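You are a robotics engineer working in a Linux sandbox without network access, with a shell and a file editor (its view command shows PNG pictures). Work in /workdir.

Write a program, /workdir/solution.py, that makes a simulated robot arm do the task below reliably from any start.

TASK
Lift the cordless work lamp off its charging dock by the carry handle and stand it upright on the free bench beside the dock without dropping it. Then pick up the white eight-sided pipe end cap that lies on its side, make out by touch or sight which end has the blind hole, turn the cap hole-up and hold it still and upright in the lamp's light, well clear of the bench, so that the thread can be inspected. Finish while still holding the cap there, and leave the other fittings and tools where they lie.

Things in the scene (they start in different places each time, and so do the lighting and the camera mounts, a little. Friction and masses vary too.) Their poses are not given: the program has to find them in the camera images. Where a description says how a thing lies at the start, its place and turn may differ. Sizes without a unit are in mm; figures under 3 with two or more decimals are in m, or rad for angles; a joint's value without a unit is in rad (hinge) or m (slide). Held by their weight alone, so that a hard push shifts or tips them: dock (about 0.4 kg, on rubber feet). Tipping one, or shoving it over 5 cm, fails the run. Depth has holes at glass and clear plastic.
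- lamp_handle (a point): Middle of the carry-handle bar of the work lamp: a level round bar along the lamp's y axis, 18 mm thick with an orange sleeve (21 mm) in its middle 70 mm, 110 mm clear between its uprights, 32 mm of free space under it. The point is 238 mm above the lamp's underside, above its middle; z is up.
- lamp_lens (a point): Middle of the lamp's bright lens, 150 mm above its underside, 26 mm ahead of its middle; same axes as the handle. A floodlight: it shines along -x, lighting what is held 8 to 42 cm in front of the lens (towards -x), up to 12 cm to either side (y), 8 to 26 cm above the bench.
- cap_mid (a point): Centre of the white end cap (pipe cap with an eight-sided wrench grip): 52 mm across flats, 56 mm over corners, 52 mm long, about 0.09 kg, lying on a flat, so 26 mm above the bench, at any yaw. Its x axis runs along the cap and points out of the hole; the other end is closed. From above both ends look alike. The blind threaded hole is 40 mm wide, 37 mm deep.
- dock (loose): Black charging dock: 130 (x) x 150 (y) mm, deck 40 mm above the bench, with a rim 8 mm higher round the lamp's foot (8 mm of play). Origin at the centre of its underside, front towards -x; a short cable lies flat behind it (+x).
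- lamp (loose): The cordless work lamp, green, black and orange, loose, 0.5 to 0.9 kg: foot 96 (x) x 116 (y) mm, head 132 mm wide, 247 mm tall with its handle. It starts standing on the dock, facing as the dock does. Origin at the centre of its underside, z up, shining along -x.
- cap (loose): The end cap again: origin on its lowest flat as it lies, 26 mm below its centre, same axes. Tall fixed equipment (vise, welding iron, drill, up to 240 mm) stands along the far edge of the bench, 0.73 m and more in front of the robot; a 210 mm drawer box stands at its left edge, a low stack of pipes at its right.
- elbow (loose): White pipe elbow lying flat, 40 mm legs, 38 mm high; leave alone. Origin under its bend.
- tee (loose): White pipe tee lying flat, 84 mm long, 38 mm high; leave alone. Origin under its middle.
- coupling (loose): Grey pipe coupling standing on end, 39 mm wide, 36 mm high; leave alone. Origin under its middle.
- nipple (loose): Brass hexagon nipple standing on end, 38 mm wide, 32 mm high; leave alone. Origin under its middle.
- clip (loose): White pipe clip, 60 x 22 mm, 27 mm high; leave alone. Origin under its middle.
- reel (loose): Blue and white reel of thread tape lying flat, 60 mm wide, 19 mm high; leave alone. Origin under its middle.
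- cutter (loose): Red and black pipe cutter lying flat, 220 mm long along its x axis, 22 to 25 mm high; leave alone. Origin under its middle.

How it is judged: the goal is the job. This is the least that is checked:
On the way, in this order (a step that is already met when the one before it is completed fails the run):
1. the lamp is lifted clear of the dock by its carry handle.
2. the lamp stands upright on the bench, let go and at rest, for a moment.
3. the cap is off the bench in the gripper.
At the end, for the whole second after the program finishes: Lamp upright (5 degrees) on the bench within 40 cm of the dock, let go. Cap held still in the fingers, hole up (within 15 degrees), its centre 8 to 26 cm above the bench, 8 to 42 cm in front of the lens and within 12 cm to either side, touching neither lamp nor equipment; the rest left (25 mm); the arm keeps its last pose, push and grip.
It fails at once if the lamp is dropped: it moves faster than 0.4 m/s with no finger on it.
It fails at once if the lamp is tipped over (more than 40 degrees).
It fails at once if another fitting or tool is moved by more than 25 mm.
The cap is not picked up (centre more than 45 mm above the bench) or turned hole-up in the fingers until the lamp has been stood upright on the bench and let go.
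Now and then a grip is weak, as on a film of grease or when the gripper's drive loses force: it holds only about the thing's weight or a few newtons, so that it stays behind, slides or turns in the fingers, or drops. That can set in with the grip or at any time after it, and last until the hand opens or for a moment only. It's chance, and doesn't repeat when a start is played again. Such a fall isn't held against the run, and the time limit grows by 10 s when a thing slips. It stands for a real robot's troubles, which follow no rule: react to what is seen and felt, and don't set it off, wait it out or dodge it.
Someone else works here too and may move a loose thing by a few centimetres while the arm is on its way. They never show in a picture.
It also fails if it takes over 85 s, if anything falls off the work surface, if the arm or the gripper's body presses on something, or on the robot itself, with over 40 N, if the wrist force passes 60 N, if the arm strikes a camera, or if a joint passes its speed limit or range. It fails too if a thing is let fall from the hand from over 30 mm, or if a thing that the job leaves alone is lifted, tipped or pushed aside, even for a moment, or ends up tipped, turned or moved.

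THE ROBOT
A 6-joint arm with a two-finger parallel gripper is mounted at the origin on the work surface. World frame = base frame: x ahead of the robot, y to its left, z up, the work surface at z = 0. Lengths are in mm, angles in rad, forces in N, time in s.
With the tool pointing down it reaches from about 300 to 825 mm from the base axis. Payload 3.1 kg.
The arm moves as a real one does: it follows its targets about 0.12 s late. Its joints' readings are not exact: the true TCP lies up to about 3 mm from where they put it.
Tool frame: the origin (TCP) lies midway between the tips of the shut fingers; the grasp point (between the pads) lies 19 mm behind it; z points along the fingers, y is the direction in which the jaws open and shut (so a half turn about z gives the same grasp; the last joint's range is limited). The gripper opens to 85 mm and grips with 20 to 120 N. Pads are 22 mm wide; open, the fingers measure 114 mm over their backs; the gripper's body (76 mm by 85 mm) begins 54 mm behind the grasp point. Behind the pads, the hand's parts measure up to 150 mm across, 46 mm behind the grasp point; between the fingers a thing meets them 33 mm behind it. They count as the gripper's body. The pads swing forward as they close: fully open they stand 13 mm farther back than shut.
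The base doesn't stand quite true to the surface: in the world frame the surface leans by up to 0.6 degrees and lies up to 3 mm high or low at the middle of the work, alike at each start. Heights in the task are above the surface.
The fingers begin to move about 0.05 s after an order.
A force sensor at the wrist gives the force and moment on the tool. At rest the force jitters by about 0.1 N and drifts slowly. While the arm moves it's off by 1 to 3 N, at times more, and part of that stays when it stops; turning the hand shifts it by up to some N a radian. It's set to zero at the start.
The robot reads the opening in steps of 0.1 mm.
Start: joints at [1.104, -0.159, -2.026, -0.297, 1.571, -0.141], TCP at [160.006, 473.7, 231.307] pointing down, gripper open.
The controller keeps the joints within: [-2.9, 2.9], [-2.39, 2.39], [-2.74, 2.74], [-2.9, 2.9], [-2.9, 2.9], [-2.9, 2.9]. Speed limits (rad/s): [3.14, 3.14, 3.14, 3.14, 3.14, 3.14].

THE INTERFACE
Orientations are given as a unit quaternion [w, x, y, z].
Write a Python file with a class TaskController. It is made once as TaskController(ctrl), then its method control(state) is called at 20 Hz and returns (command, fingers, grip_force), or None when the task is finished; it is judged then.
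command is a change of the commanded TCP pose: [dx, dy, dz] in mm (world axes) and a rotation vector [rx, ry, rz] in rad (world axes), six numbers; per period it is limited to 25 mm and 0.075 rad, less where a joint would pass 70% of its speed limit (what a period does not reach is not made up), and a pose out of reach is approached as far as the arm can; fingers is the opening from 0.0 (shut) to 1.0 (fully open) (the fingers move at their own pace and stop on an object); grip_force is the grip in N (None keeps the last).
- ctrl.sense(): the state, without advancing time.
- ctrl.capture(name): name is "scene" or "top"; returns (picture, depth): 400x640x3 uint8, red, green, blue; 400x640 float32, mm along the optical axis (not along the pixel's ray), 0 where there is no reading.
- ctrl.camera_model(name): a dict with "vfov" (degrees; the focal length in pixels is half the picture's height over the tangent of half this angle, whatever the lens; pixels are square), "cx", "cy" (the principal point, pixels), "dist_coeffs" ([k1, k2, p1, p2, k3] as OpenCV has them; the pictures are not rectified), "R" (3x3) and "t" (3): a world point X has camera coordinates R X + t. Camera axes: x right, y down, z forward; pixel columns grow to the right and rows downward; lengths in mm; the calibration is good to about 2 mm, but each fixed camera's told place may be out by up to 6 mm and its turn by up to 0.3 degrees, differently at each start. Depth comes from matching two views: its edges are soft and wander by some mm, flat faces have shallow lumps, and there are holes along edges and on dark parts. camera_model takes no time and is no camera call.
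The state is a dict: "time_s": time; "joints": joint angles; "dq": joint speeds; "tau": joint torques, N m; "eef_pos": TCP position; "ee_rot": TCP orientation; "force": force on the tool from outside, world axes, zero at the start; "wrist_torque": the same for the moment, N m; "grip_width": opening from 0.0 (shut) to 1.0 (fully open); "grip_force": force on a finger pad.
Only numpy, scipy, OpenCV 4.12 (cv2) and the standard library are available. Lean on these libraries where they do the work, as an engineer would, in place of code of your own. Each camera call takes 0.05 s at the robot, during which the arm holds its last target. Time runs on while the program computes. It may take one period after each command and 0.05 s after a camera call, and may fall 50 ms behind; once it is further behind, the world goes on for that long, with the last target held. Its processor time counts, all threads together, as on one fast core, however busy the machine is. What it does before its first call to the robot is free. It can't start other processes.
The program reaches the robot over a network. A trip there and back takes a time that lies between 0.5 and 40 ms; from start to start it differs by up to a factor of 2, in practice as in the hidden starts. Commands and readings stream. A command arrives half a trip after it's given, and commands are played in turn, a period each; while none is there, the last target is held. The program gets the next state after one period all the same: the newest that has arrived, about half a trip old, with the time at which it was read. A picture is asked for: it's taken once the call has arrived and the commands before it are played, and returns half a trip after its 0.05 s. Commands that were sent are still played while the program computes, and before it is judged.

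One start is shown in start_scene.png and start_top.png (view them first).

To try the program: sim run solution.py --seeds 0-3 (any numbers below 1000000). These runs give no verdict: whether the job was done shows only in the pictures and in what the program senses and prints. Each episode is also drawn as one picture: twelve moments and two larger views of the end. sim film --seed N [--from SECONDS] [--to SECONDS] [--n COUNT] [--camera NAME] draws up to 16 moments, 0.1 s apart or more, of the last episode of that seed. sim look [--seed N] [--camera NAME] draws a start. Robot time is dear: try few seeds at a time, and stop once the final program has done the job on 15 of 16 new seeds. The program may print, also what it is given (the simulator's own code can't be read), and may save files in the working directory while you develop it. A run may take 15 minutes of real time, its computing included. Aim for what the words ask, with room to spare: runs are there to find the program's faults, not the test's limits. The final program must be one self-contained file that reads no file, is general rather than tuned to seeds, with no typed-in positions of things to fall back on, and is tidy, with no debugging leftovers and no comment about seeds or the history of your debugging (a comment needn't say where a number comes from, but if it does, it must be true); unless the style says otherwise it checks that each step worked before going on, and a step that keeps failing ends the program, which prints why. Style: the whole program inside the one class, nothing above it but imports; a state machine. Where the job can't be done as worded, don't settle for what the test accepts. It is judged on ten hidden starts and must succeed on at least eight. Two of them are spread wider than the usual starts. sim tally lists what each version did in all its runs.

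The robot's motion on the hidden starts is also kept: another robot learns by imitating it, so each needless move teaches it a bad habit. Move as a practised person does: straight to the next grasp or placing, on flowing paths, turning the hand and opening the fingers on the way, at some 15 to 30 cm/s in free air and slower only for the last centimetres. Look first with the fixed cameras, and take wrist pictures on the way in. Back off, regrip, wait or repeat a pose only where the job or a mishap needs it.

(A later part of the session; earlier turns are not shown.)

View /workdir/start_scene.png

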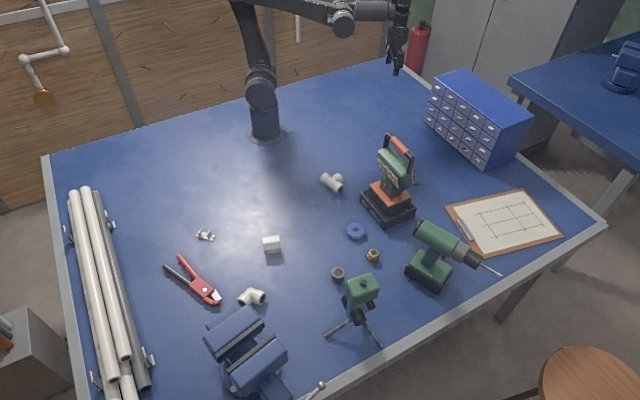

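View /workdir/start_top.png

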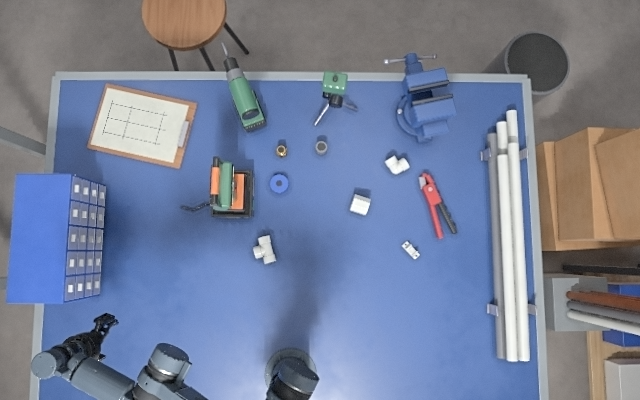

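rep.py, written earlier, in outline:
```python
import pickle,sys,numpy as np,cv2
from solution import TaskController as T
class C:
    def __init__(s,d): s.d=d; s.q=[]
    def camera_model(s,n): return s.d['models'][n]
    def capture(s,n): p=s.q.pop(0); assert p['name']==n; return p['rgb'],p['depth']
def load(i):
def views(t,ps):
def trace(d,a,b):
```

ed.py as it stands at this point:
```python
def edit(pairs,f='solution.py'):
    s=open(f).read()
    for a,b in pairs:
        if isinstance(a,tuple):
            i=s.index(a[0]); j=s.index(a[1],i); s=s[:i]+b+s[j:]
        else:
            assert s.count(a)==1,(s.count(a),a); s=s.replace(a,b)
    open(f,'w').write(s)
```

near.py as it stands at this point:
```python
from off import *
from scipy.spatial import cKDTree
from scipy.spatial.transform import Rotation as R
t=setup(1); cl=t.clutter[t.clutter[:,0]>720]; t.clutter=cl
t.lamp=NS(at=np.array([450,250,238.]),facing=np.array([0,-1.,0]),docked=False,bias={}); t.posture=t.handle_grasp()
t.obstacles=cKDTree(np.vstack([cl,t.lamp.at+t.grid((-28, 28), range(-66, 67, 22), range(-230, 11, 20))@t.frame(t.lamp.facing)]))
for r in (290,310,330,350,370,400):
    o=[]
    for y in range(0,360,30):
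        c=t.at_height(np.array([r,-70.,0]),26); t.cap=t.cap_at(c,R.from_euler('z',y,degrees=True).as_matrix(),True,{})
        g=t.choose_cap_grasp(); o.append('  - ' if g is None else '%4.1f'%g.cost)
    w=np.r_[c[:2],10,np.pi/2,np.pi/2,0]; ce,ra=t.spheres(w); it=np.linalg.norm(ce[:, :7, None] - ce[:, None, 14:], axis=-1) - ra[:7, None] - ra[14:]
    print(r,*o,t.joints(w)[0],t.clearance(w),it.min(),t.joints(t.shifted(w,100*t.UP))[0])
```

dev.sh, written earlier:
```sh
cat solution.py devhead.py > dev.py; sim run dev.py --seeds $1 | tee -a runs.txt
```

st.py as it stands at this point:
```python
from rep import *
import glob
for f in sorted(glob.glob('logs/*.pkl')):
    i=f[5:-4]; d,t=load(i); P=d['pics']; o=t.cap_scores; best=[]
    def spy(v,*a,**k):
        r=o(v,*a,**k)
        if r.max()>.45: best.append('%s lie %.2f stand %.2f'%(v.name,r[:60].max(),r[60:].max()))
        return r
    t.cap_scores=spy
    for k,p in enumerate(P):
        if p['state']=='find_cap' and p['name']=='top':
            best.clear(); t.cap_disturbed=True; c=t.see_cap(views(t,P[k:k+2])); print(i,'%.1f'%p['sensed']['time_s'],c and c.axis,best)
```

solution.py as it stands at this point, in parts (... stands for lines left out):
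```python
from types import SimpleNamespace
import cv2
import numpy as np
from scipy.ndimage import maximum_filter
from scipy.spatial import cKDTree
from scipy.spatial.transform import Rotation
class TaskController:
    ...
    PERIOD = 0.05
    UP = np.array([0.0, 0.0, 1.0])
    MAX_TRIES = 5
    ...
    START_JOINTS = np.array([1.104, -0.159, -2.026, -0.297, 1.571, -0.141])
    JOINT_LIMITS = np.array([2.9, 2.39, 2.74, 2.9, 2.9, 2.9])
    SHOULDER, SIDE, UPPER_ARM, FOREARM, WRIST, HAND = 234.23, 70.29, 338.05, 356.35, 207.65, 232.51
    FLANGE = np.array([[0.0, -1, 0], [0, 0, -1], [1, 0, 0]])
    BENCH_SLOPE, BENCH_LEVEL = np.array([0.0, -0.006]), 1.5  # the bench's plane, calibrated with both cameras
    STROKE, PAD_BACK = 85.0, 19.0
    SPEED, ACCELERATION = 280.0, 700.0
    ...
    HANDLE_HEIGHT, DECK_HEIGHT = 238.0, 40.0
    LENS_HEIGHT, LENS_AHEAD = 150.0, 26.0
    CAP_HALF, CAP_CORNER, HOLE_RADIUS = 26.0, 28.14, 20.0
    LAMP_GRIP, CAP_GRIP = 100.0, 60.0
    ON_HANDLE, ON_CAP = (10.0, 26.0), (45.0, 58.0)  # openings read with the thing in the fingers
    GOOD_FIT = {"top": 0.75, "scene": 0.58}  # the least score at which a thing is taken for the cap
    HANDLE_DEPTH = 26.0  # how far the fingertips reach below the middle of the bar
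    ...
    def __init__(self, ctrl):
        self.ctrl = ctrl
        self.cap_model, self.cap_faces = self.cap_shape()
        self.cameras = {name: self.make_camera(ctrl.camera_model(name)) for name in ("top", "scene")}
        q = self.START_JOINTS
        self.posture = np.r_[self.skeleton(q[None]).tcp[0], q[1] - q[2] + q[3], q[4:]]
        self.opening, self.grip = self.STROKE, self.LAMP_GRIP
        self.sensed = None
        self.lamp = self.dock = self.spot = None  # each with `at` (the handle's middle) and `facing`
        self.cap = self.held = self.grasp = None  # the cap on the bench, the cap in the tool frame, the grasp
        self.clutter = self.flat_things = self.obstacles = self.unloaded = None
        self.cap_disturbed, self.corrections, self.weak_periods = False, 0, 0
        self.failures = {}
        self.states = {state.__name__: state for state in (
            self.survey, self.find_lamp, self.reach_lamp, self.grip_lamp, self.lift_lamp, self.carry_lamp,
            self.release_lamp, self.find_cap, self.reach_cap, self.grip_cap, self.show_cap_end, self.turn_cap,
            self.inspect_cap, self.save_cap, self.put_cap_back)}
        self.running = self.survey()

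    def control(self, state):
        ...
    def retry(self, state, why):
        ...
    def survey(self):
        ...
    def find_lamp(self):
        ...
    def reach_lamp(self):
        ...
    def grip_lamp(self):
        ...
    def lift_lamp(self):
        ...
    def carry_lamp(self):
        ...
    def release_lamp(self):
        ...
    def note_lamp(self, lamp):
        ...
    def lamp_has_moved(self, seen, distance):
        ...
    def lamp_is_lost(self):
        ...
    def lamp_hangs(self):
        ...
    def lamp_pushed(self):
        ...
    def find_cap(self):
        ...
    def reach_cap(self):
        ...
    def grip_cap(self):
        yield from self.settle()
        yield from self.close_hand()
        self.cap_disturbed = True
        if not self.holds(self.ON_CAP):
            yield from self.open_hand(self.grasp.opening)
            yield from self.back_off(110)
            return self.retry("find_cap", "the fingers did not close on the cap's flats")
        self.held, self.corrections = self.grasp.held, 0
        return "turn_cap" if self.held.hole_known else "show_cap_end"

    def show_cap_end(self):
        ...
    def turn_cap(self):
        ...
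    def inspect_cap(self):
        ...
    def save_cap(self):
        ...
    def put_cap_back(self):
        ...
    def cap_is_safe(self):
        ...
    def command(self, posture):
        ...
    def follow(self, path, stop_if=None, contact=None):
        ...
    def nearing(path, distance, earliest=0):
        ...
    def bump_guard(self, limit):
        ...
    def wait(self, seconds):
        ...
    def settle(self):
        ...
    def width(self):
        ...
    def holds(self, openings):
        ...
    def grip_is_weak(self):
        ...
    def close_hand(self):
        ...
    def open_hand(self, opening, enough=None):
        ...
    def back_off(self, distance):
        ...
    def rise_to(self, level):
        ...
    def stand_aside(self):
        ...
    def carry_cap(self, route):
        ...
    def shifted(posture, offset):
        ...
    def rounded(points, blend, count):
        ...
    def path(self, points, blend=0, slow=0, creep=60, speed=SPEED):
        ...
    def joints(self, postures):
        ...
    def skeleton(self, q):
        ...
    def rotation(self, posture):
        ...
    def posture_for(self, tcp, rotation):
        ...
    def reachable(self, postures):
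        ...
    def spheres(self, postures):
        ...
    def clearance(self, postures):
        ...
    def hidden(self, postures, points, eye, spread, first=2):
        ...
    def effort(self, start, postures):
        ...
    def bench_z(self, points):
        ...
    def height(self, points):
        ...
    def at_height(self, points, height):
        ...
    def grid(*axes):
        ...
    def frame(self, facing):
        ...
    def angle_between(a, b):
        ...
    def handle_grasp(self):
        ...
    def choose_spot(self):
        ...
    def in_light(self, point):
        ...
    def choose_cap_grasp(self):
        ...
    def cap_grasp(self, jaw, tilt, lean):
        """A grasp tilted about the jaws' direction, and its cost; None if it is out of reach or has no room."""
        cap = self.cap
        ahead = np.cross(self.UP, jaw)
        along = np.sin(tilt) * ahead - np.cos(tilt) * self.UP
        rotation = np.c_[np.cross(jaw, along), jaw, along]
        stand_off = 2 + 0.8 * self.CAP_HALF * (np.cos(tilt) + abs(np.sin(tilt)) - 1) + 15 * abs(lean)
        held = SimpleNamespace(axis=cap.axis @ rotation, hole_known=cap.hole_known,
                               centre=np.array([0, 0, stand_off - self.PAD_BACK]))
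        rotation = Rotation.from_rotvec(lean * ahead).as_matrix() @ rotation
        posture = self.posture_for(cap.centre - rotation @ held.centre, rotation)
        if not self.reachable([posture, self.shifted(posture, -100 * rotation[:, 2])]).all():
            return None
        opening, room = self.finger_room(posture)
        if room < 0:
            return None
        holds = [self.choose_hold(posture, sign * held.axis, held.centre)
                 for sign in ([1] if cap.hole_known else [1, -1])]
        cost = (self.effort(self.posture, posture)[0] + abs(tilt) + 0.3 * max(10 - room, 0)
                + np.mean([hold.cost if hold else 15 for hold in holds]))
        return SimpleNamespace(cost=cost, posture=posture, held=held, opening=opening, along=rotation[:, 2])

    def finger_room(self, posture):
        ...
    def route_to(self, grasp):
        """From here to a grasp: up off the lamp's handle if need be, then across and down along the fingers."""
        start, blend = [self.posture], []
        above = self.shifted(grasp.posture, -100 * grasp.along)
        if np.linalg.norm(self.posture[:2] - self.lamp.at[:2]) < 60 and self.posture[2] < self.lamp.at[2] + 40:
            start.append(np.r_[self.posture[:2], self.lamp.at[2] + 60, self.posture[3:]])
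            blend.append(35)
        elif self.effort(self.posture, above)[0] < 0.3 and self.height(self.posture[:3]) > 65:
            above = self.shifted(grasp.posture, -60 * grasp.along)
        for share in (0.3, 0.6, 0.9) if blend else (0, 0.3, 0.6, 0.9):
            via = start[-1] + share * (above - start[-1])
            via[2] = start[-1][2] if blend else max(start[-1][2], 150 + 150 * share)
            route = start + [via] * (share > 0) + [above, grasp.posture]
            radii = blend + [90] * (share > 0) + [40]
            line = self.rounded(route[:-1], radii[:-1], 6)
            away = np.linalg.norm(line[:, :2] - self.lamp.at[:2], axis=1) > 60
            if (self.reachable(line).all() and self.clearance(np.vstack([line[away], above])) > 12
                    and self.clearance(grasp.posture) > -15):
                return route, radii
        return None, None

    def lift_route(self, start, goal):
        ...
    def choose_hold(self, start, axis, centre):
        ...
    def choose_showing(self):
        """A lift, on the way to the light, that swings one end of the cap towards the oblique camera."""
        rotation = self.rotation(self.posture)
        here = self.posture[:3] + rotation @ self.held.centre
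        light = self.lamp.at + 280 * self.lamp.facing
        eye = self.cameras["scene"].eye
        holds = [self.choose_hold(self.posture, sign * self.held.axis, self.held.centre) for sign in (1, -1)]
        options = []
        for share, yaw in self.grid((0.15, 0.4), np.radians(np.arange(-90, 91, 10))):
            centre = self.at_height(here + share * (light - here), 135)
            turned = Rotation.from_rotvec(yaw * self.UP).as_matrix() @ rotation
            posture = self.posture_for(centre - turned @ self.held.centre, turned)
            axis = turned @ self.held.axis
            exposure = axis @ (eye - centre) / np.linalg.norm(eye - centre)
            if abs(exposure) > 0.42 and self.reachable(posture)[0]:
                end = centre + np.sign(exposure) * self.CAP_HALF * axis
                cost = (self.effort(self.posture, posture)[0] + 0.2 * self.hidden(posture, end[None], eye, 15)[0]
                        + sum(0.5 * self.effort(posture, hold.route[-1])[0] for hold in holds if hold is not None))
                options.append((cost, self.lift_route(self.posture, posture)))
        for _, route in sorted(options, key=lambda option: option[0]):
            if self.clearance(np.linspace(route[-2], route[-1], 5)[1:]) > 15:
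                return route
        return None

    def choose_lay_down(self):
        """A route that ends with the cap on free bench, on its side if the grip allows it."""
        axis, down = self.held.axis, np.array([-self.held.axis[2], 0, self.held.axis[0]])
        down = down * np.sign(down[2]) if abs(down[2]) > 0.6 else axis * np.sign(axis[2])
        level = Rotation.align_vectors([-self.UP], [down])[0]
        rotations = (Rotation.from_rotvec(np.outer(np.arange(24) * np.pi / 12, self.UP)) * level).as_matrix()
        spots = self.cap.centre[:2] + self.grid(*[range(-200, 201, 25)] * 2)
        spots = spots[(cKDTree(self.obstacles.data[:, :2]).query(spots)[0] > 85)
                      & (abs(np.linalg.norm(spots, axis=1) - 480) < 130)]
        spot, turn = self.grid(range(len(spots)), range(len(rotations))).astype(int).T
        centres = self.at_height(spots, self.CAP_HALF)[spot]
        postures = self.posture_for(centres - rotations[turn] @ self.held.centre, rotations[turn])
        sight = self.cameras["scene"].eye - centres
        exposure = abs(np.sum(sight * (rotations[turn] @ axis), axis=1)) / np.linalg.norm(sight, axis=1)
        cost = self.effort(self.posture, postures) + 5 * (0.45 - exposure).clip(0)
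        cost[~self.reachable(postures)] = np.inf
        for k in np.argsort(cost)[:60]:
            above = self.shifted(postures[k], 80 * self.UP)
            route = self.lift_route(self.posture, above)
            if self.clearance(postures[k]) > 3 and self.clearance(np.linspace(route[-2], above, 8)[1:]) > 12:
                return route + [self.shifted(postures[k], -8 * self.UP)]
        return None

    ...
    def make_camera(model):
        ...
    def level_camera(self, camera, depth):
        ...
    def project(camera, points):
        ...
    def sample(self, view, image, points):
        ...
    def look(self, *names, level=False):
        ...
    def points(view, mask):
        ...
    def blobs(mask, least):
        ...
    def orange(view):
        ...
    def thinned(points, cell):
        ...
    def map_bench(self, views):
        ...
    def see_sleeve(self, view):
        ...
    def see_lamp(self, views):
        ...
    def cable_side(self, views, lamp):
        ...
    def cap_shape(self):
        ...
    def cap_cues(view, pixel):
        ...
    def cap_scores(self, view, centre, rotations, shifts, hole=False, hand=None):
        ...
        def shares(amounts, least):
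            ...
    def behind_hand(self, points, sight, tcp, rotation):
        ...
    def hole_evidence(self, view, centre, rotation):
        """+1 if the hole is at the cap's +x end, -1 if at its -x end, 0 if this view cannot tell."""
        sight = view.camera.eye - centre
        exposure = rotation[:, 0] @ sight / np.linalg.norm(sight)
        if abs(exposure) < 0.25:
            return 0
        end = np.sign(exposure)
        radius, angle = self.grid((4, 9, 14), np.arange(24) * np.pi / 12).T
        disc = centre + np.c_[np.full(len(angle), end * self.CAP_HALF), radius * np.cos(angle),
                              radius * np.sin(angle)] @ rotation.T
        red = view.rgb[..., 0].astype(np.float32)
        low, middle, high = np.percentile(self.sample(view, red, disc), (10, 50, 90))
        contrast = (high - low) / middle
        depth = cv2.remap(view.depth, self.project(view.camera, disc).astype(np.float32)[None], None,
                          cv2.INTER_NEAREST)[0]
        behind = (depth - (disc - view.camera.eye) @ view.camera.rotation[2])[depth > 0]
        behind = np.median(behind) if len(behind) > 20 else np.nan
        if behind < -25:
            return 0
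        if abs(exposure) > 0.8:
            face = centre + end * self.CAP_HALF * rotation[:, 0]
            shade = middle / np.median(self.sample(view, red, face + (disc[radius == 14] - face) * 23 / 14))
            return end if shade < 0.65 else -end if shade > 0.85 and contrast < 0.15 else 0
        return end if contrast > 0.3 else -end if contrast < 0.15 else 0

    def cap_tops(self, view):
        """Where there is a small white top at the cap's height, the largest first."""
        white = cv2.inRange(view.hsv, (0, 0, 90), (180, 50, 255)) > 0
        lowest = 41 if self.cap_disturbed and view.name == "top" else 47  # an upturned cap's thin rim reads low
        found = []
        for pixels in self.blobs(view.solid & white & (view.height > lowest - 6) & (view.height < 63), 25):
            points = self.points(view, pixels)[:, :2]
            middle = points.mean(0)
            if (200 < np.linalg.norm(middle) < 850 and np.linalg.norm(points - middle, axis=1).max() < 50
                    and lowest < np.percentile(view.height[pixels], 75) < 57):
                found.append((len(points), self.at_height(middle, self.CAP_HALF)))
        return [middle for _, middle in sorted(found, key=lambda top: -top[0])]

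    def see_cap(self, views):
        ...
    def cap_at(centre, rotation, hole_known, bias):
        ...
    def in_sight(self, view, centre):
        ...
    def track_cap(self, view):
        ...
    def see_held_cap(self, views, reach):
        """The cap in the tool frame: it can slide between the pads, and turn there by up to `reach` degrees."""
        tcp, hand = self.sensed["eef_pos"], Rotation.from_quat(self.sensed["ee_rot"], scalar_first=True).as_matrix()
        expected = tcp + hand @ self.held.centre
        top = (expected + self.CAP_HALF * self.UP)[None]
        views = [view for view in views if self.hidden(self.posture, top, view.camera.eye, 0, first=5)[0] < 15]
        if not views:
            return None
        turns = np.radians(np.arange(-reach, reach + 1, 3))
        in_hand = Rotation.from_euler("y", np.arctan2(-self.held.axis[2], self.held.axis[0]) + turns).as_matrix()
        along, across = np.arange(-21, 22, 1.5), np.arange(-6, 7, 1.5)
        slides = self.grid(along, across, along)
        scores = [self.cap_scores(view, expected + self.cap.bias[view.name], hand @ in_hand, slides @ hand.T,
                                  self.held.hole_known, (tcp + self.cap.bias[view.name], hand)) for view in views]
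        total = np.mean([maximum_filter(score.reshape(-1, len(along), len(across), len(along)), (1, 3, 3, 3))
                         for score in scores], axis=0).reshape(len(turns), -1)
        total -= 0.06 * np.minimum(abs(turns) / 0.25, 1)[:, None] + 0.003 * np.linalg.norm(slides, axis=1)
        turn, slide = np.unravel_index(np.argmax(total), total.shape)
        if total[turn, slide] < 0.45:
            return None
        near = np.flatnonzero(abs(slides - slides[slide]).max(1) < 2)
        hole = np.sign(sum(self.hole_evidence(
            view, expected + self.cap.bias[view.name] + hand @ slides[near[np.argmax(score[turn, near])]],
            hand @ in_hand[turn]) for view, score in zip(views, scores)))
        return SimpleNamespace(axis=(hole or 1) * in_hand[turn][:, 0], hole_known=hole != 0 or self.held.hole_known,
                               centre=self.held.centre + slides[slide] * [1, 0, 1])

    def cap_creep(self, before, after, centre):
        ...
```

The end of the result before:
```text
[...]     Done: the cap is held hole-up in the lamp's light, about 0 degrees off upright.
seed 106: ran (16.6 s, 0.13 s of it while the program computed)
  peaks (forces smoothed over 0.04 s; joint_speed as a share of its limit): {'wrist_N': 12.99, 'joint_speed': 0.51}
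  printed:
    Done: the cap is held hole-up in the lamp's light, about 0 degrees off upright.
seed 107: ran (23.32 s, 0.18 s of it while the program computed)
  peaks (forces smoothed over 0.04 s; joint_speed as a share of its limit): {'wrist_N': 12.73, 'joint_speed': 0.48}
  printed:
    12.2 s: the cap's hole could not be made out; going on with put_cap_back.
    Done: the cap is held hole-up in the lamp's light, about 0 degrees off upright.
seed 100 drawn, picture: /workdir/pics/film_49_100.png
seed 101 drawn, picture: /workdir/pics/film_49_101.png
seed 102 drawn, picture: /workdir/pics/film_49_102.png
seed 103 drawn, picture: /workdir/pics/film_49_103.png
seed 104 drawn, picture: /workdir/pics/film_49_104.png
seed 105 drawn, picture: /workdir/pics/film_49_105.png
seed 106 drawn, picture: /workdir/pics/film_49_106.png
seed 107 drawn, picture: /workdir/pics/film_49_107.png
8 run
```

```bash
cd /workdir; bash dev.sh 103,107 | grep -v lamp; ids=$(ls -t logs | head -2 | sed s/.pkl//); python3 rep.py c $ids
cat > hv.py <<'E'
from rep import *
import glob
src=open('solution.py').read().replace("        if behind < -25:","        print('   ',view.name,'exp %.2f contrast %.2f behind %.1f'%(exposure,contrast,behind),low,middle,high)\n        if behind < -25:")
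src=src.replace("        if total[turn, slide] < 0.45","        print('    fit',total[turn,slide].round(2),np.degrees(turns[turn]).round(),slides[slide])\n        if total[turn, slide] < 0.45")
ns={};exec(src,ns)
for f in sorted(glob.glob('logs/*.pkl')):
    d,t=load(f[5:-4]); t.__class__=ns['TaskController']
    for p in d['pics']:
        if p['state']=='show_cap_end':
            print(f); h=t.see_held_cap(views(t,[p]),12); print('    ',h and h.hole_known)
E
python3 hv.py
```

View /workdir/o.png

```text
seed 103: ran (19.17 s, 0.27 s of it while the program computed)
  peaks (forces smoothed over 0.04 s; joint_speed as a share of its limit): {'wrist_N': 12.38, 'joint_speed': 0.53}; upsets: ['cap was moved 18 mm at 9.8 s']
  printed:
    id 62528
      0.03 survey w 85.0 g 0 [ 0.13 -0.03 -0.1 ]
      7.78 reach_cap w 31.3 g 0 [ 0.41 -0.37  1.04] [626.81 -94.69  28.04] [0.16 0.99 0.  ] False [627.45 -90.63  18.33   1.67   1.96   1.31] 82.0
    10.4 s: the cap has been moved; going on with reach_cap.
      11.70 grip_cap w 82.0 g 0 [-0.48 -0.07 -0.45]
      12.25 show_cap_end w 50.4 g 68 [-0.4  -2.85  0.87]
      14.10 turn_cap w 50.4 g 68 [-0.18  0.24 -0.95] [-0.92 -0.    0.39] [  0.     0.   -10.54]
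      17.28 inspect_cap w 50.4 g 68 [-0.17 -0.06 -0.86]
      held [-0.92 -0.    0.39] [  0.     0.   -10.54] [459.84 -31.24 200.85   3.64   2.2   -0.31]
seed 107: ran (25.0 s, 0.36 s of it while the program computed)
  peaks (forces smoothed over 0.04 s; joint_speed as a share of its limit): {'wrist_N': 12.81, 'joint_speed': 0.47}
  printed:
    id 89568
      0.04 survey w 85.0 g 0 [ 0.18  0.   -0.1 ]
      6.87 reach_cap w 32.5 g 0 [0.15 0.26 0.78] [429.24 -92.61  28.08] [0.31 0.95 0.  ] False [427.97 -96.52  18.37   1.63   1.17   1.72] 82.0
      10.25 grip_cap w 82.0 g 0 [ 0.09  0.06 -0.3 ]
      10.80 show_cap_end w 50.6 g 68 [-0.4   1.24  5.13]
    12.3 s: the cap's hole could not be made out; going on with put_cap_back.
      12.30 put_cap_back w 50.6 g 67 [ 0.03  0.35 -1.55] [-0.92 -0.   -0.39] [  0.     0.   -10.54]
      16.03 find_cap w 75.9 g 0 [ 0.12  0.07 -0.06]
    17.5 s: there is no room to grasp the cap; going on with find_cap.
      17.48 reach_cap w 75.9 g 0 [-0.12  0.13 -0.22] [429.86 -67.47  27.91] [ 0.5  -0.87 -0.  ] True [427.81 -63.91  18.2    1.9    1.8    0.57] 82.0
      19.79 grip_cap w 82.0 g 0 [-0.21  0.22 -0.22]
      20.34 turn_cap w 50.6 g 65 [ 0.93 -1.14  8.29] [ 0.92 -0.   -0.39] [  0.     0.   -10.54]
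      23.14 inspect_cap w 50.6 g 64 [ 0.21  0.16 -1.38]
      held [ 0.92 -0.   -0.39] [  0.     0.   -10.54] [496.42  -3.73 147.45   1.     2.66  -0.94]
seed 103 drawn, picture: /workdir/pics/film_51_103.png
seed 107 drawn, picture: /workdir/pics/film_51_107.png
2 run
logs/106633.pkl
    fit 0.6 0.0 [0. 0. 0.]
    scene exp 0.45 contrast 0.07 behind 0.5 112.189453125 116.92236328125 120.87265625
     True
logs/62528.pkl
    fit 0.91 6.0 [0. 0. 0.]
    scene exp 0.35 contrast 0.34 behind 24.8 66.5373046875 83.64453125 95.1546875
     True
logs/69339.pkl
    fit 0.93 0.0 [0. 0. 0.]
    scene exp 0.48 contrast 0.02 behind 6.4 200.0 201.75 203.566796875
     True
logs/71614.pkl
    fit 0.93 0.0 [-1.5  0.   1.5]
    scene exp 0.48 contrast 0.06 behind 7.2 136.54375 140.13671875 144.6703125
     True
logs/89568.pkl
    fit 0.81 -9.0 [-1.5  0.   0. ]
    scene exp -0.38 contrast 0.26 behind 9.4 60.2875 69.724609375 78.21884765625
     False
logs/90834.pkl
    fit 0.84 -3.0 [ 0.   1.5 -1.5]
    scene exp -0.43 contrast 0.32 behind 17.8 83.584375 96.52197265625 114.8330078125
     True
```

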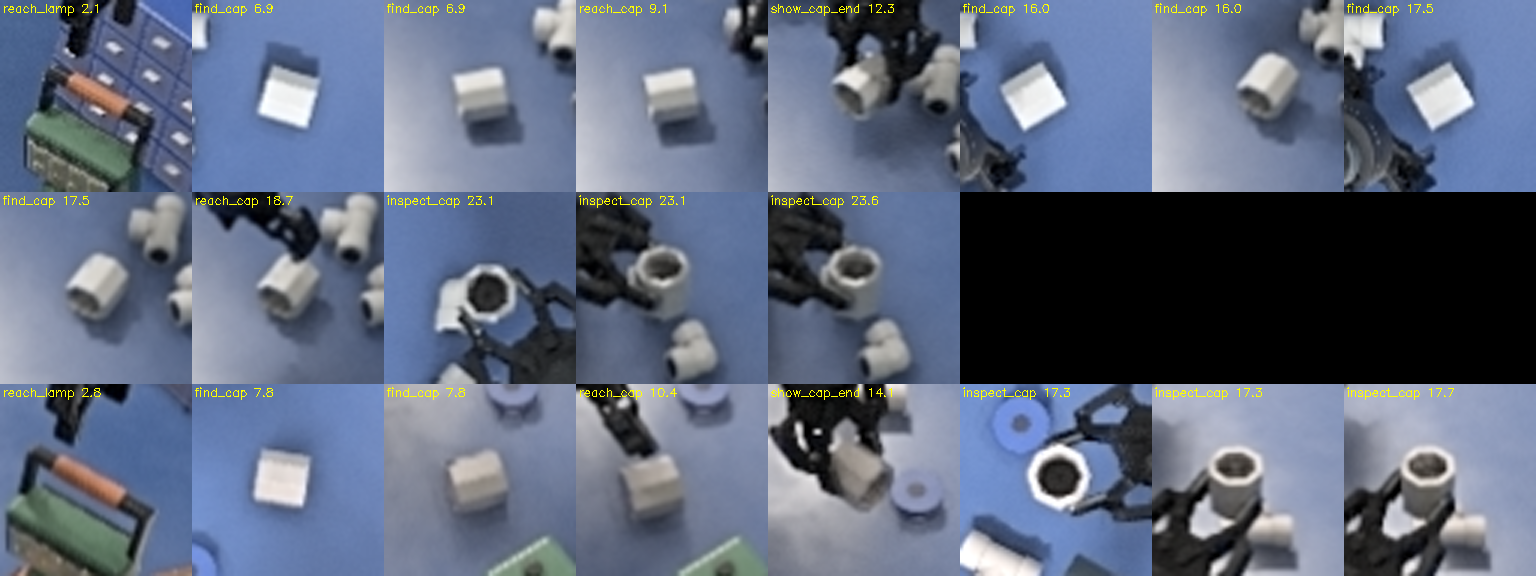

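```bash
cd /workdir; cat > hs.py <<'E'
from rep import *
import glob,off
LOG=[]
src=open('solution.py').read().replace("        if behind < -25:","""        face = centre + end * self.CAP_HALF * rotation[:, 0]
        ring = self.sample(view, red, face + (disc[radius == 14] - face) * 23 / 14)
        LOG.append((abs(exposure),contrast,middle/np.median(ring),low/np.median(ring),behind))
        if behind < -25:""").replace("abs(exposure) < 0.25","abs(exposure) < 0.17")
ns={'LOG':LOG};exec(src,ns)
for f in sorted(glob.glob('logs/*.pkl')):
    d,t=load(f[5:-4]); t.__class__=ns['TaskController']; P=d['pics']
    for k,p in enumerate(P):
        if p['state']=='show_cap_end': t.see_held_cap(views(t,[p]),12)
        if p['state'] in('find_cap','survey') and p['name']=='top': t.cap_disturbed=p['held'] is not None; t.see_cap(views(t,P[k:k+2]))
L=np.array(LOG); L=L[L[:,0]<.8]; print(L[np.argsort(L[:,1])])
d,t=load('89568'); P=d['pics']; t.cap_disturbed=False
for k,p in enumerate(P):
    if p['state'] in('find_cap','survey') and p['name']=='top':
        V=views(t,P[k:k+2]); t.lamp=t.lamp or P[2]['lamp']; t.cap=t.see_cap(V); t.map_bench(V); c=t.clutter; near=c[np.linalg.norm(c[:,:2]-t.cap.centre[:2],axis=1)<110]
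        print(p['sensed']['time_s'],len(near),(near[near[:,2]>45]-t.cap.centre).round(),t.choose_cap_grasp() is None,t.posture, t.clearance(t.posture))
E
python3 hs.py
```

```text
[[  0.48   0.02   1.03   1.02   6.42]
 [  0.48   0.02   1.02   1.    -3.65]
 [  0.48   0.03   1.     0.98   2.92]
 [  0.76   0.05   1.06   1.03   3.25]
 [  0.62   0.05   0.97   0.94   3.36]
 [  0.48   0.06   1.     0.98   7.23]
 [  0.65   0.07   1.02   0.97  -2.06]
 [  0.55   0.07   0.99   0.95   1.72]
 [  0.61   0.07   0.95   0.91  -2.45]
 [  0.45   0.07   0.99   0.95   0.45]
 [  0.65   0.07   0.93   0.88  -2.41]
 [  0.61   0.07   0.94   0.89  -1.28]
 [  0.55   0.08   1.     0.94  -1.14]
 [  0.61   0.08   0.98   0.92  -0.5 ]
 [  0.52   0.1    0.97   0.91  -0.82]
 [  0.18   0.12   0.94   0.87 -10.66]
 [  0.52   0.12   0.97   0.89   5.92]
 [  0.21   0.17   1.04   0.96 -13.14]
 [  0.38   0.26   0.7    0.6    9.44]
 [  0.18   0.26   1.13   0.98   4.57]
 [  0.18   0.28   1.25   1.07   5.59]
 [  0.17   0.31   0.91   0.81  -1.13]
 [  0.43   0.32   0.89   0.77  17.84]
 [  0.35   0.34   0.83   0.66  24.78]
 [  0.43   0.37   0.6    0.52  12.16]
 [  0.45   0.41   1.06   0.85  11.14]
 [  0.6    0.45   0.68   0.58  20.34]
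 [  0.6    0.49   0.65   0.57  17.77]
 [  0.4    0.5    0.64   0.54  18.66]
 [  0.54   0.5    0.77   0.62  15.23]
 [  0.54   0.54   0.8    0.63  15.95]
 [  0.53   0.59   0.77   0.67  18.02]
 [  0.56   0.64   0.88   0.66  19.19]
 [  0.56   0.67   0.93   0.76  18.1 ]
 [  0.48   0.68   0.5    0.38  21.43]
 [  0.8    0.69   0.45   0.29  21.59]
 [  0.53   0.69   1.03   0.66  22.02]
 [  0.48   0.73   0.51   0.41  21.22]
 [  0.52   0.84   0.8    0.44  18.03]
 [  0.29   0.85   0.7    0.58   6.35]
 [  0.29   0.94   0.81   0.61   5.06]
 [  0.51   0.98   0.65   0.45  20.82]
 [  0.51   1.     0.72   0.48  22.16]
 [  0.3    1.74   0.59   0.25 -27.77]]
0.0917 0 [] False [160.02 473.82 231.66   1.57   1.57  -0.14] 206.9007709638904
6.8667 1 [] False [560.52 204.4  210.55   1.57   1.57   0.55] -10.928691276231667
16.0333 84 [] True [409.88 -34.07 119.32   1.31   1.27   0.84] -inf
17.4833 111 [] False [409.88 -34.07 210.     1.31   1.27   0.84] 196.8221080208952
```

```bash
cd /workdir; cat > e13.py <<'E'
from ed import edit
edit([
(("        end = np.sign(exposure)\n        radius","    def cap_tops"),'''        end = np.sign(exposure)
        radius, angle = self.grid((4, 9, 14, 23), np.arange(24) * np.pi / 12).T
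        face = centre + np.c_[np.full(len(angle), end * self.CAP_HALF), radius * np.cos(angle),
                              radius * np.sin(angle)] @ rotation.T
        inside = radius < self.HOLE_RADIUS
        depth = cv2.remap(view.depth, self.project(view.camera, face).astype(np.float32)[None], None,
                          cv2.INTER_NEAREST)[0]
        covered = (depth > 0) & (depth < (face - view.camera.eye) @ view.camera.rotation[2] - 25)
        if covered[inside].mean() > 0.35:
            return 0
        brightness = self.sample(view, view.rgb[..., 0].astype(np.float32), face) + 1
        low, middle, high = np.percentile(brightness[inside], (10, 50, 90))
        hollow = (high - low) / middle + 1 - low / np.median(brightness[~inside])  # uneven, and darker than the rim
        return end if hollow > 0.42 else -end if hollow < 0.32 else 0

'''),
("if abs(exposure) > 0.42 and","if abs(exposure) > 0.45 and"),
("""        cost[~self.reachable(postures)] = np.inf
""","""        withdrawn = postures - np.c_[110 * rotations[turn, :, 2], np.zeros((len(turn), 3))]
        cost[~(self.reachable(postures) & self.reachable(withdrawn))] = np.inf
"""),
("self.shifted(posture, -100 * rotation[:, 2])","self.shifted(posture, -110 * rotation[:, 2])"),
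("line = self.rounded(route[:-1], radii[:-1], 6)","line = self.rounded(route[:-1], radii[:-1], 6)[2:]"),
])
E
python3 e13.py; cat > hs2.py <<'E'
from rep import *
import glob
LOG=[]
ns={'LOG':LOG};exec(open('solution.py').read().replace("        return end if hollow","        LOG.append((round(float(hollow),2),view.name[0]))\n        return end if hollow"),ns)
for f in sorted(glob.glob('logs/*.pkl')):
    d,t=load(f[5:-4]); t.__class__=ns['TaskController']; P=d['pics']
    for k,p in enumerate(P):
        if p['state']=='show_cap_end': assert t.see_held_cap(views(t,[p]),12).hole_known
        if p['state']=='inspect_cap' and p['name']=='top':
            h=t.see_held_cap(views(t,P[k:k+2]),90); a=h.axis@t.held.axis
            if a<.99: print(f,a)
        if p['state'] in('find_cap','survey') and p['name']=='top': t.cap_disturbed=p['held'] is not None; t.see_cap(views(t,P[k:k+2]))
print(*['%s%s'%l for l in sorted(LOG)])
E
python3 hs2.py; awk 'length>120' solution.py; python3 near.py | cut -c1-65
```

```text
logs/56123.pkl 2.2204460492503136e-16
logs/62594.pkl -0.998629534754574
-0.0s 0.01t 0.02s 0.02s 0.05t 0.06s 0.08s 0.08s 0.1s 0.11s 0.12s 0.13s 0.13s 0.16s 0.16s 0.18s 0.19s 0.19s 0.23s 0.41s 0.55s 0.56s 0.65s 0.67s 0.73s 0.84s 0.86s 0.87s 0.9s 0.9s 0.91s 0.92s 0.92s 0.94t 0.95s 0.97s 1.02s 1.03s 1.08s 1.08s 1.11s 1.15s 1.17s 1.21s 1.22s 1.22t 1.23t 1.23t 1.25s 1.26s 1.26s 1.26s 1.27s 1.28s 1.3s 1.3t 1.31t 1.32s 1.35s 1.36t 1.37s 1.39s 1.4s 1.4t 1.41t 1.43t 1.44s 1.45t 1.47t 1.48t 1.49t 1.49t 1.51s 1.51s 1.52t 1.54t 1.58t 1.61s 1.62s 1.75t 2.6t
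290  3.7  3.8  3.8  5.3  4.9  4.8  4.9  5.2  5.7  5.0  3.8  3.7 [
310  3.7  3.7  3.7  5.3  4.8  4.8  4.9  5.1  5.7  4.9  3.8  3.7 [
330  3.6  3.7  3.8  5.0  4.8  4.7  4.8  5.1  5.5  4.0  3.8  3.6 [
350  3.6  3.6  3.7  5.0  4.7  4.7  4.8  5.0  5.4  4.0  3.7  3.6 [
370  3.6  3.6  3.7  3.3  3.1  3.0  3.1  3.4  3.7  4.0  3.7  3.6 [
400  3.5  3.6  3.7  3.3  3.1  3.0  3.1  3.3  3.7  3.8  3.6  3.6 [
```

```bash
cd /workdir; sim run solution.py --seeds 200-207 | tee final2.txt | grep -v drawn
```

```text
seed 200: ran (18.67 s, 0.11 s of it while the program computed)
  peaks (forces smoothed over 0.04 s; joint_speed as a share of its limit): {'wrist_N': 10.57, 'joint_speed': 0.42}
  printed:
    Done: the cap is held hole-up in the lamp's light, about 0 degrees off upright.
seed 201: ran (15.87 s, 0.06 s of it while the program computed)
  peaks (forces smoothed over 0.04 s; joint_speed as a share of its limit): {'wrist_N': 12.92, 'joint_speed': 0.31}
  printed:
    Done: the cap is held hole-up in the lamp's light, about 0 degrees off upright.
seed 202: ran (15.31 s, 0.15 s of it while the program computed)
  peaks (forces smoothed over 0.04 s; joint_speed as a share of its limit): {'wrist_N': 8.01, 'joint_speed': 0.53}
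  printed:
    Done: the cap is held hole-up in the lamp's light, about 3 degrees off upright.
seed 203: ran (16.66 s, 0.14 s of it while the program computed)
  peaks (forces smoothed over 0.04 s; joint_speed as a share of its limit): {'wrist_N': 14.68, 'joint_speed': 0.53}; upsets: ['cap was moved 23 mm at 10.0 s']
  printed:
    10.2 s: the cap has been moved; going on with reach_cap.
    Done: the cap is held hole-up in the lamp's light, about 3 degrees off upright.
seed 204: ran (18.93 s, 0.13 s of it while the program computed)
  peaks (forces smoothed over 0.04 s; joint_speed as a share of its limit): {'wrist_N': 9.39, 'joint_speed': 0.53}
  printed:
    Done: the cap is held hole-up in the lamp's light, about 6 degrees off upright.
seed 205: ran (18.12 s, 0.25 s of it while the program computed)
  peaks (forces smoothed over 0.04 s; joint_speed as a share of its limit): {'wrist_N': 10.85, 'joint_speed': 0.4}; upsets: ['cap was moved 21 mm at 9.6 s']
  printed:
    10.0 s: the cap has been moved; going on with reach_cap.
    Done: the cap is held hole-up in the lamp's light, about 0 degrees off upright.
seed 206: ran (16.34 s, 0.07 s of it while the program computed)
  peaks (forces smoothed over 0.04 s; joint_speed as a share of its limit): {'wrist_N': 14.06, 'joint_speed': 0.54}; upsets: ['cap was moved 22 mm at 9.7 s']
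  printed:
    10.0 s: the cap has been moved; going on with reach_cap.
    Done: the cap is held hole-up in the lamp's light, about 0 degrees off upright.
seed 207: ran (17.54 s, 0.23 s of it while the program computed)
  peaks (forces smoothed over 0.04 s; joint_speed as a share of its limit): {'wrist_N': 12.12, 'joint_speed': 0.36}; upsets: ['cap was moved 16 mm at 9.0 s']
  printed:
    9.6 s: the cap has been moved; going on with reach_cap.
    Done: the cap is held hole-up in the lamp's light, about 0 degrees off upright.
8 run
```

```bash
cd /workdir; sim run solution.py --seeds 208-215 | tee -a final2.txt | grep -v drawn; python3 - <<'E'
import re,cv2,numpy as np
F=re.findall(r'seed (\d+) drawn, picture: (\S+)',open('final2.txt').read())
T=[]
for s,f in F:
    im=cv2.imread(f); a=cv2.resize(im[675:1125],(800,300),interpolation=cv2.INTER_AREA); cv2.putText(a,s,(5,40),0,.8,(0,255,255),2); T.append(a)
for k in (0,8): cv2.imwrite(f'end{k}.png',np.vstack([np.hstack(T[i:i+2]) for i in range(k,k+8,2)]))
E
```

View /workdir/end0.png

View /workdir/end8.png

```text
seed 208: ran (16.27 s)
  peaks (forces smoothed over 0.04 s; joint_speed as a share of its limit): {'wrist_N': 12.01, 'joint_speed': 0.54}
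  printed:
    Done: the cap is held hole-up in the lamp's light, about 0 degrees off upright.
seed 209: ran (16.12 s, 0.07 s of it while the program computed)
  peaks (forces smoothed over 0.04 s; joint_speed as a share of its limit): {'wrist_N': 11.44, 'joint_speed': 0.54}
  printed:
    Done: the cap is held hole-up in the lamp's light, about 0 degrees off upright.
seed 210: ran (26.32 s, 0.06 s of it while the program computed)
  peaks (forces smoothed over 0.04 s; joint_speed as a share of its limit): {'wrist_N': 13.74, 'joint_speed': 0.54}; upsets: ['cap was moved 23 mm at 9.8 s']
  printed:
    10.2 s: the cap has been moved; going on with reach_cap.
    15.1 s: the cap is sliding in the fingers; going on with put_cap_back.
    Done: the cap is held hole-up in the lamp's light, about 3 degrees off upright.
seed 211: ran (19.49 s, 0.27 s of it while the program computed)
  peaks (forces smoothed over 0.04 s; joint_speed as a share of its limit): {'wrist_N': 9.67, 'joint_speed': 0.52}; upsets: ['cap was moved 22 mm at 9.7 s']
  printed:
    10.0 s: the cap has been moved; going on with reach_cap.
    Done: the cap is held hole-up in the lamp's light, about 3 degrees off upright.
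seed 212: ran (16.11 s, 0.07 s of it while the program computed)
  peaks (forces smoothed over 0.04 s; joint_speed as a share of its limit): {'wrist_N': 8.22, 'joint_speed': 0.53}
  printed:
    Done: the cap is held hole-up in the lamp's light, about 0 degrees off upright.
seed 213: ran (15.51 s)
  peaks (forces smoothed over 0.04 s; joint_speed as a share of its limit): {'wrist_N': 9.69, 'joint_speed': 0.53}
  printed:
    Done: the cap is held hole-up in the lamp's light, about 0 degrees off upright.
seed 214: ran (18.37 s, 0.12 s of it while the program computed)
  peaks (forces smoothed over 0.04 s; joint_speed as a share of its limit): {'wrist_N': 8.14, 'joint_speed': 0.53}; upsets: ['cap was moved 24 mm at 11.5 s']
  printed:
    12.1 s: the cap has been moved; going on with reach_cap.
    Done: the cap is held hole-up in the lamp's light, about 0 degrees off upright.
seed 215: ran (19.2 s, 0.18 s of it while the program computed)
  peaks (forces smoothed over 0.04 s; joint_speed as a share of its limit): {'wrist_N': 8.23, 'joint_speed': 0.41}; upsets: ['cap was moved 25 mm at 9.9 s']
  printed:
    10.6 s: the cap has been moved; going on with reach_cap.
    Done: the cap is held hole-up in the lamp's light, about 0 degrees off upright.
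8 run
```

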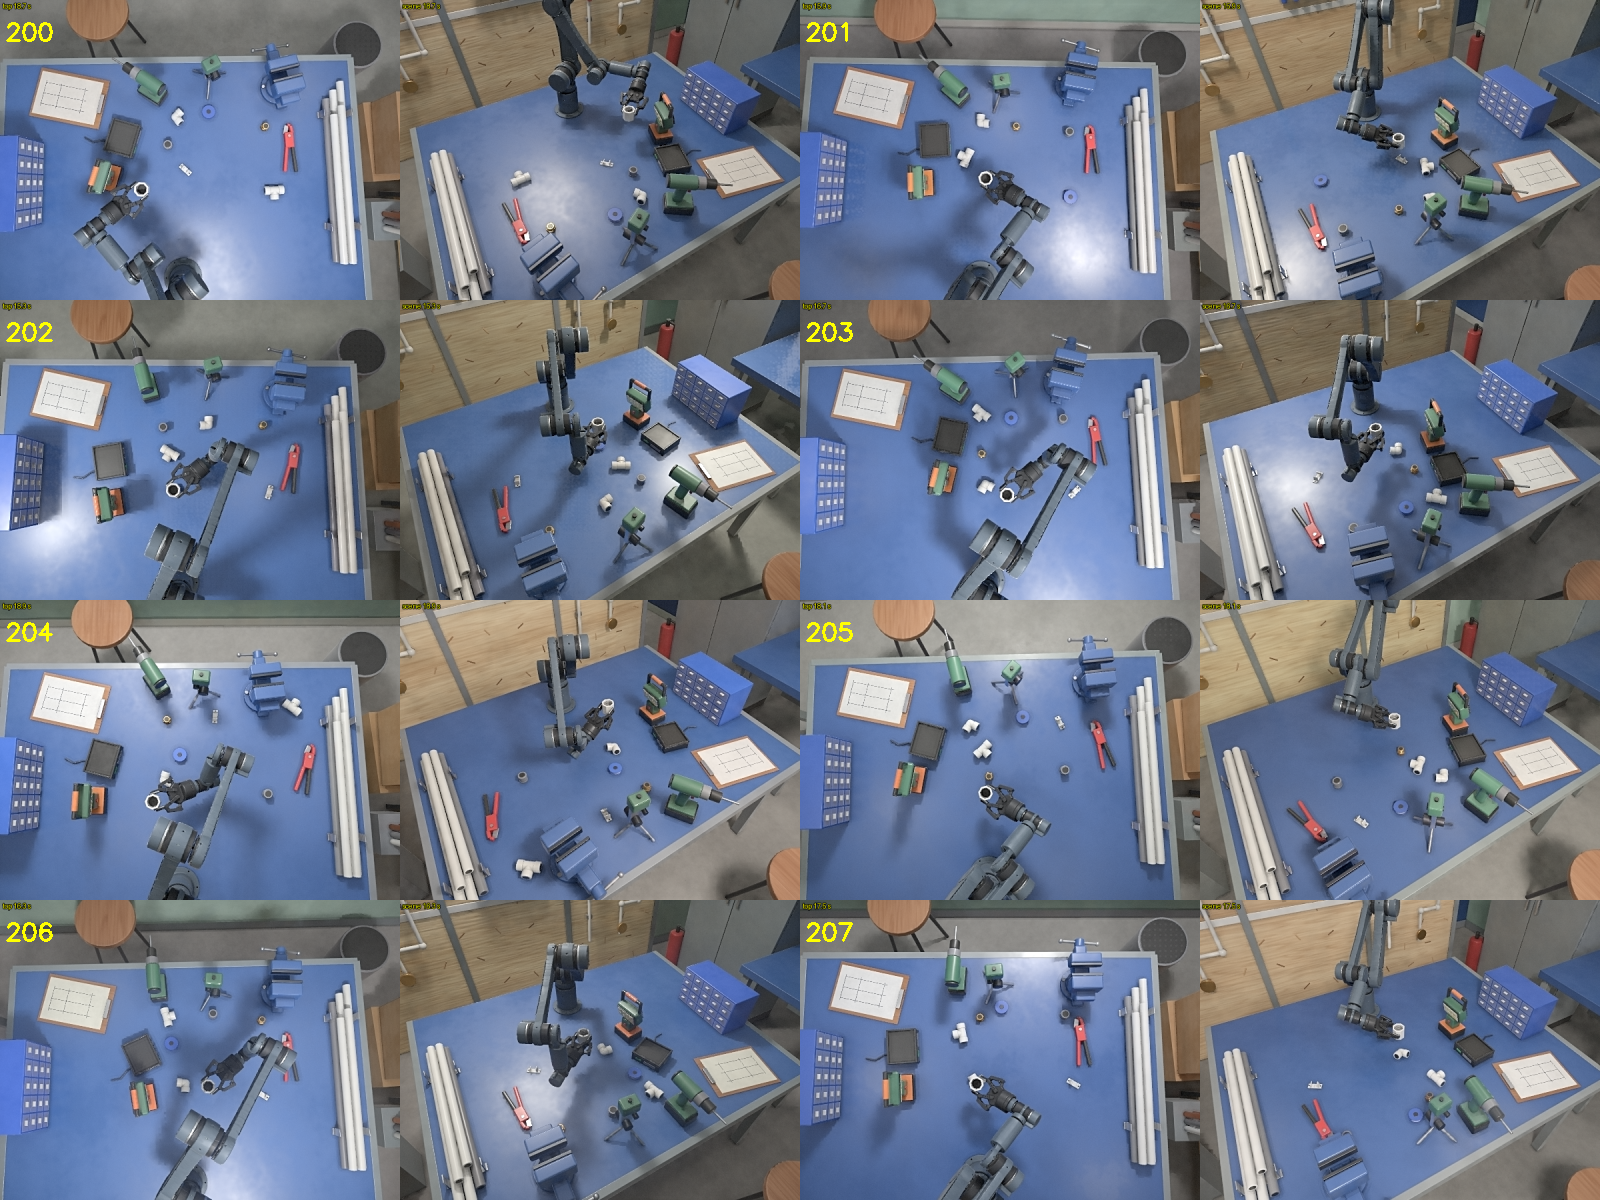

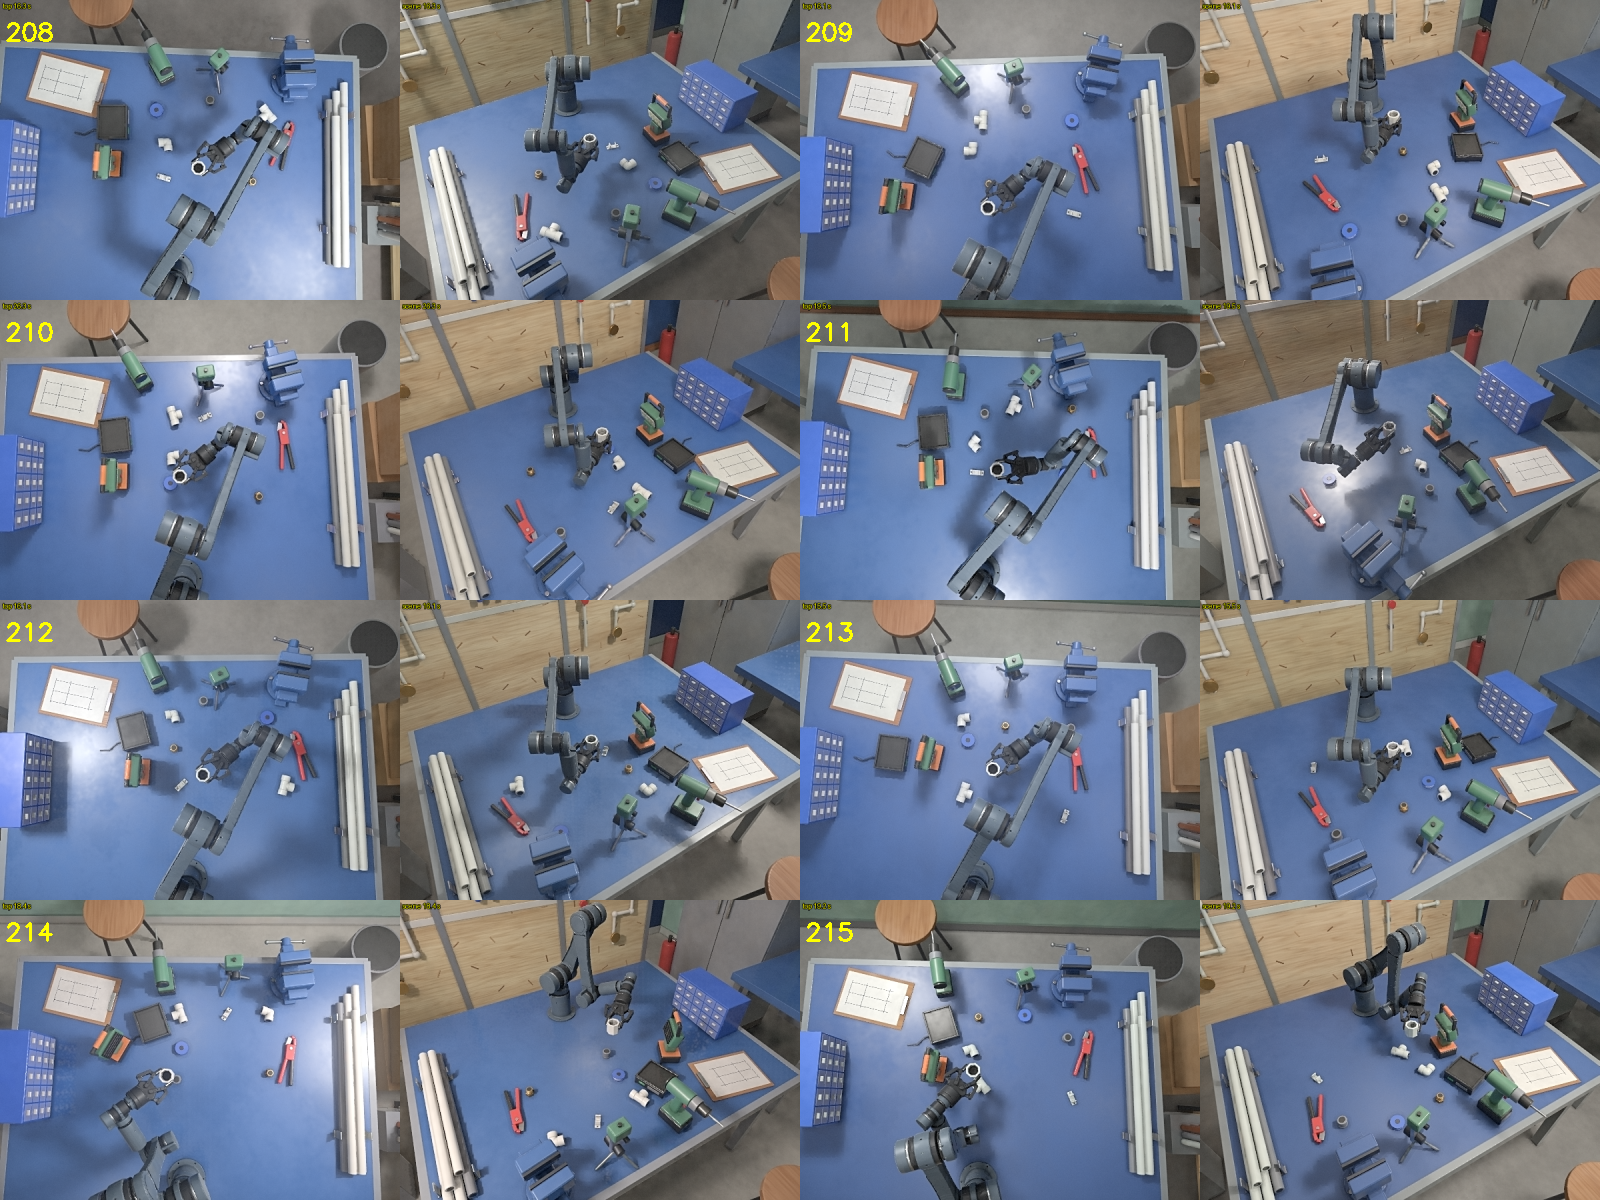

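```bash
cd /workdir; sim film --seed 210 --from 14.2 --to 15.3 --n 12 --camera scene; bash dev.sh 210 | tail -12; python3 - <<'E'
from rep import *
import glob
for f in sorted(glob.glob('logs/*.pkl')):
    d,t=load(f[5:-4]); P=d['pics']
    for k in range(1,len(P)):
        if P[k]['state']=='inspect_cap' and P[k]['name']==P[k-1]['name']=='scene':
            a=views(t,[P[k-1]])[0]; b=views(t,[P[k]])[0]; c=t.posture[:3]+t.rotation(t.posture)@t.held.centre
            print(f,'creep %.2f'%t.cap_creep(a,b,c),'tcp',P[k]['sensed']['eef_pos']-P[k-1]['sensed']['eef_pos'],P[k-1]['sensed']['eef_pos']-t.posture[:3])
E
```

```text
picture: /workdir/pics/part_0_210.png
      19.99 turn_cap w 50.7 g 65 [ 0.55 -0.   -0.66] [-1. -0.  0.] [  0.   0. -17.]
      22.49 inspect_cap w 50.7 g 65 [ 0.06 -0.03 -0.59]
    23.0 s: the cap is sliding in the fingers; going on with put_cap_back.
      23.03 put_cap_back w 50.7 g 65 [ 0.02 -0.05 -0.67] [-1. -0.  0.] [  0.   0. -17.]
      27.83 reach_cap w 75.9 g 0 [ 0.13 -0.2   0.03] [396.64 -95.45  28.08] [-0.87  0.5   0.  ] True [396.64 -95.45  11.08   1.57   1.57   0.11] 82.0
      29.29 grip_cap w 82.0 g 0 [ 0.57 -0.84  0.55]
      29.94 turn_cap w 50.9 g 65 [0.34 0.25 2.79] [-1. -0.  0.] [  0.   0. -17.]
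      32.39 inspect_cap w 50.9 g 64 [-0.31  0.04 -0.9 ]
    Done: the cap is held hole-up in the lamp's light, about 0 degrees off upright.
      held [-1. -0.  0.] [  0.   0. -17.] [412.88  24.74 151.43   3.14   2.06  -0.  ]
seed 210 drawn, picture: /workdir/pics/film_68_210.png
1 run
logs/53534.pkl creep 0.98 tcp [ 0.03 -1.11 -0.11] [-0.1   1.   -0.28]
logs/56123.pkl creep 0.38 tcp [ 0.06 -0.52  1.07] [-0.02  0.33 -1.61]
logs/58704.pkl creep 1.00 tcp [-0.47 -0.87  1.01] [ 0.56  0.87 -1.51]
logs/58730.pkl creep 0.49 tcp [-0.21 -0.59  1.22] [ 0.32  0.41 -1.77]
logs/62528.pkl creep 0.57 tcp [-0.56 -0.93  0.72] [ 0.86  0.91 -1.38]
logs/62594.pkl creep 0.30 tcp [ 0.91 -0.84  0.43] [-1.09  0.85 -0.87]
logs/80286.pkl creep 0.29 tcp [-0.16  0.94 -0.43] [ 0.14 -1.23  0.16]
logs/81302.pkl creep 3.16 tcp [-0.82 -3.29  0.53] [ 0.66  2.19 -1.  ]
logs/81302.pkl creep 0.76 tcp [0.02 1.07 0.92] [-0.01 -1.25 -1.44]
logs/87299.pkl creep 0.44 tcp [-0.08 -0.82  1.03] [ 0.04  0.36 -1.54]
logs/89455.pkl creep 0.55 tcp [-0.02  1.04  0.83] [ 0.04 -1.2  -1.31]
logs/89568.pkl creep 0.76 tcp [ 0.32 -1.36  0.42] [-0.36  1.27 -0.8 ]
```

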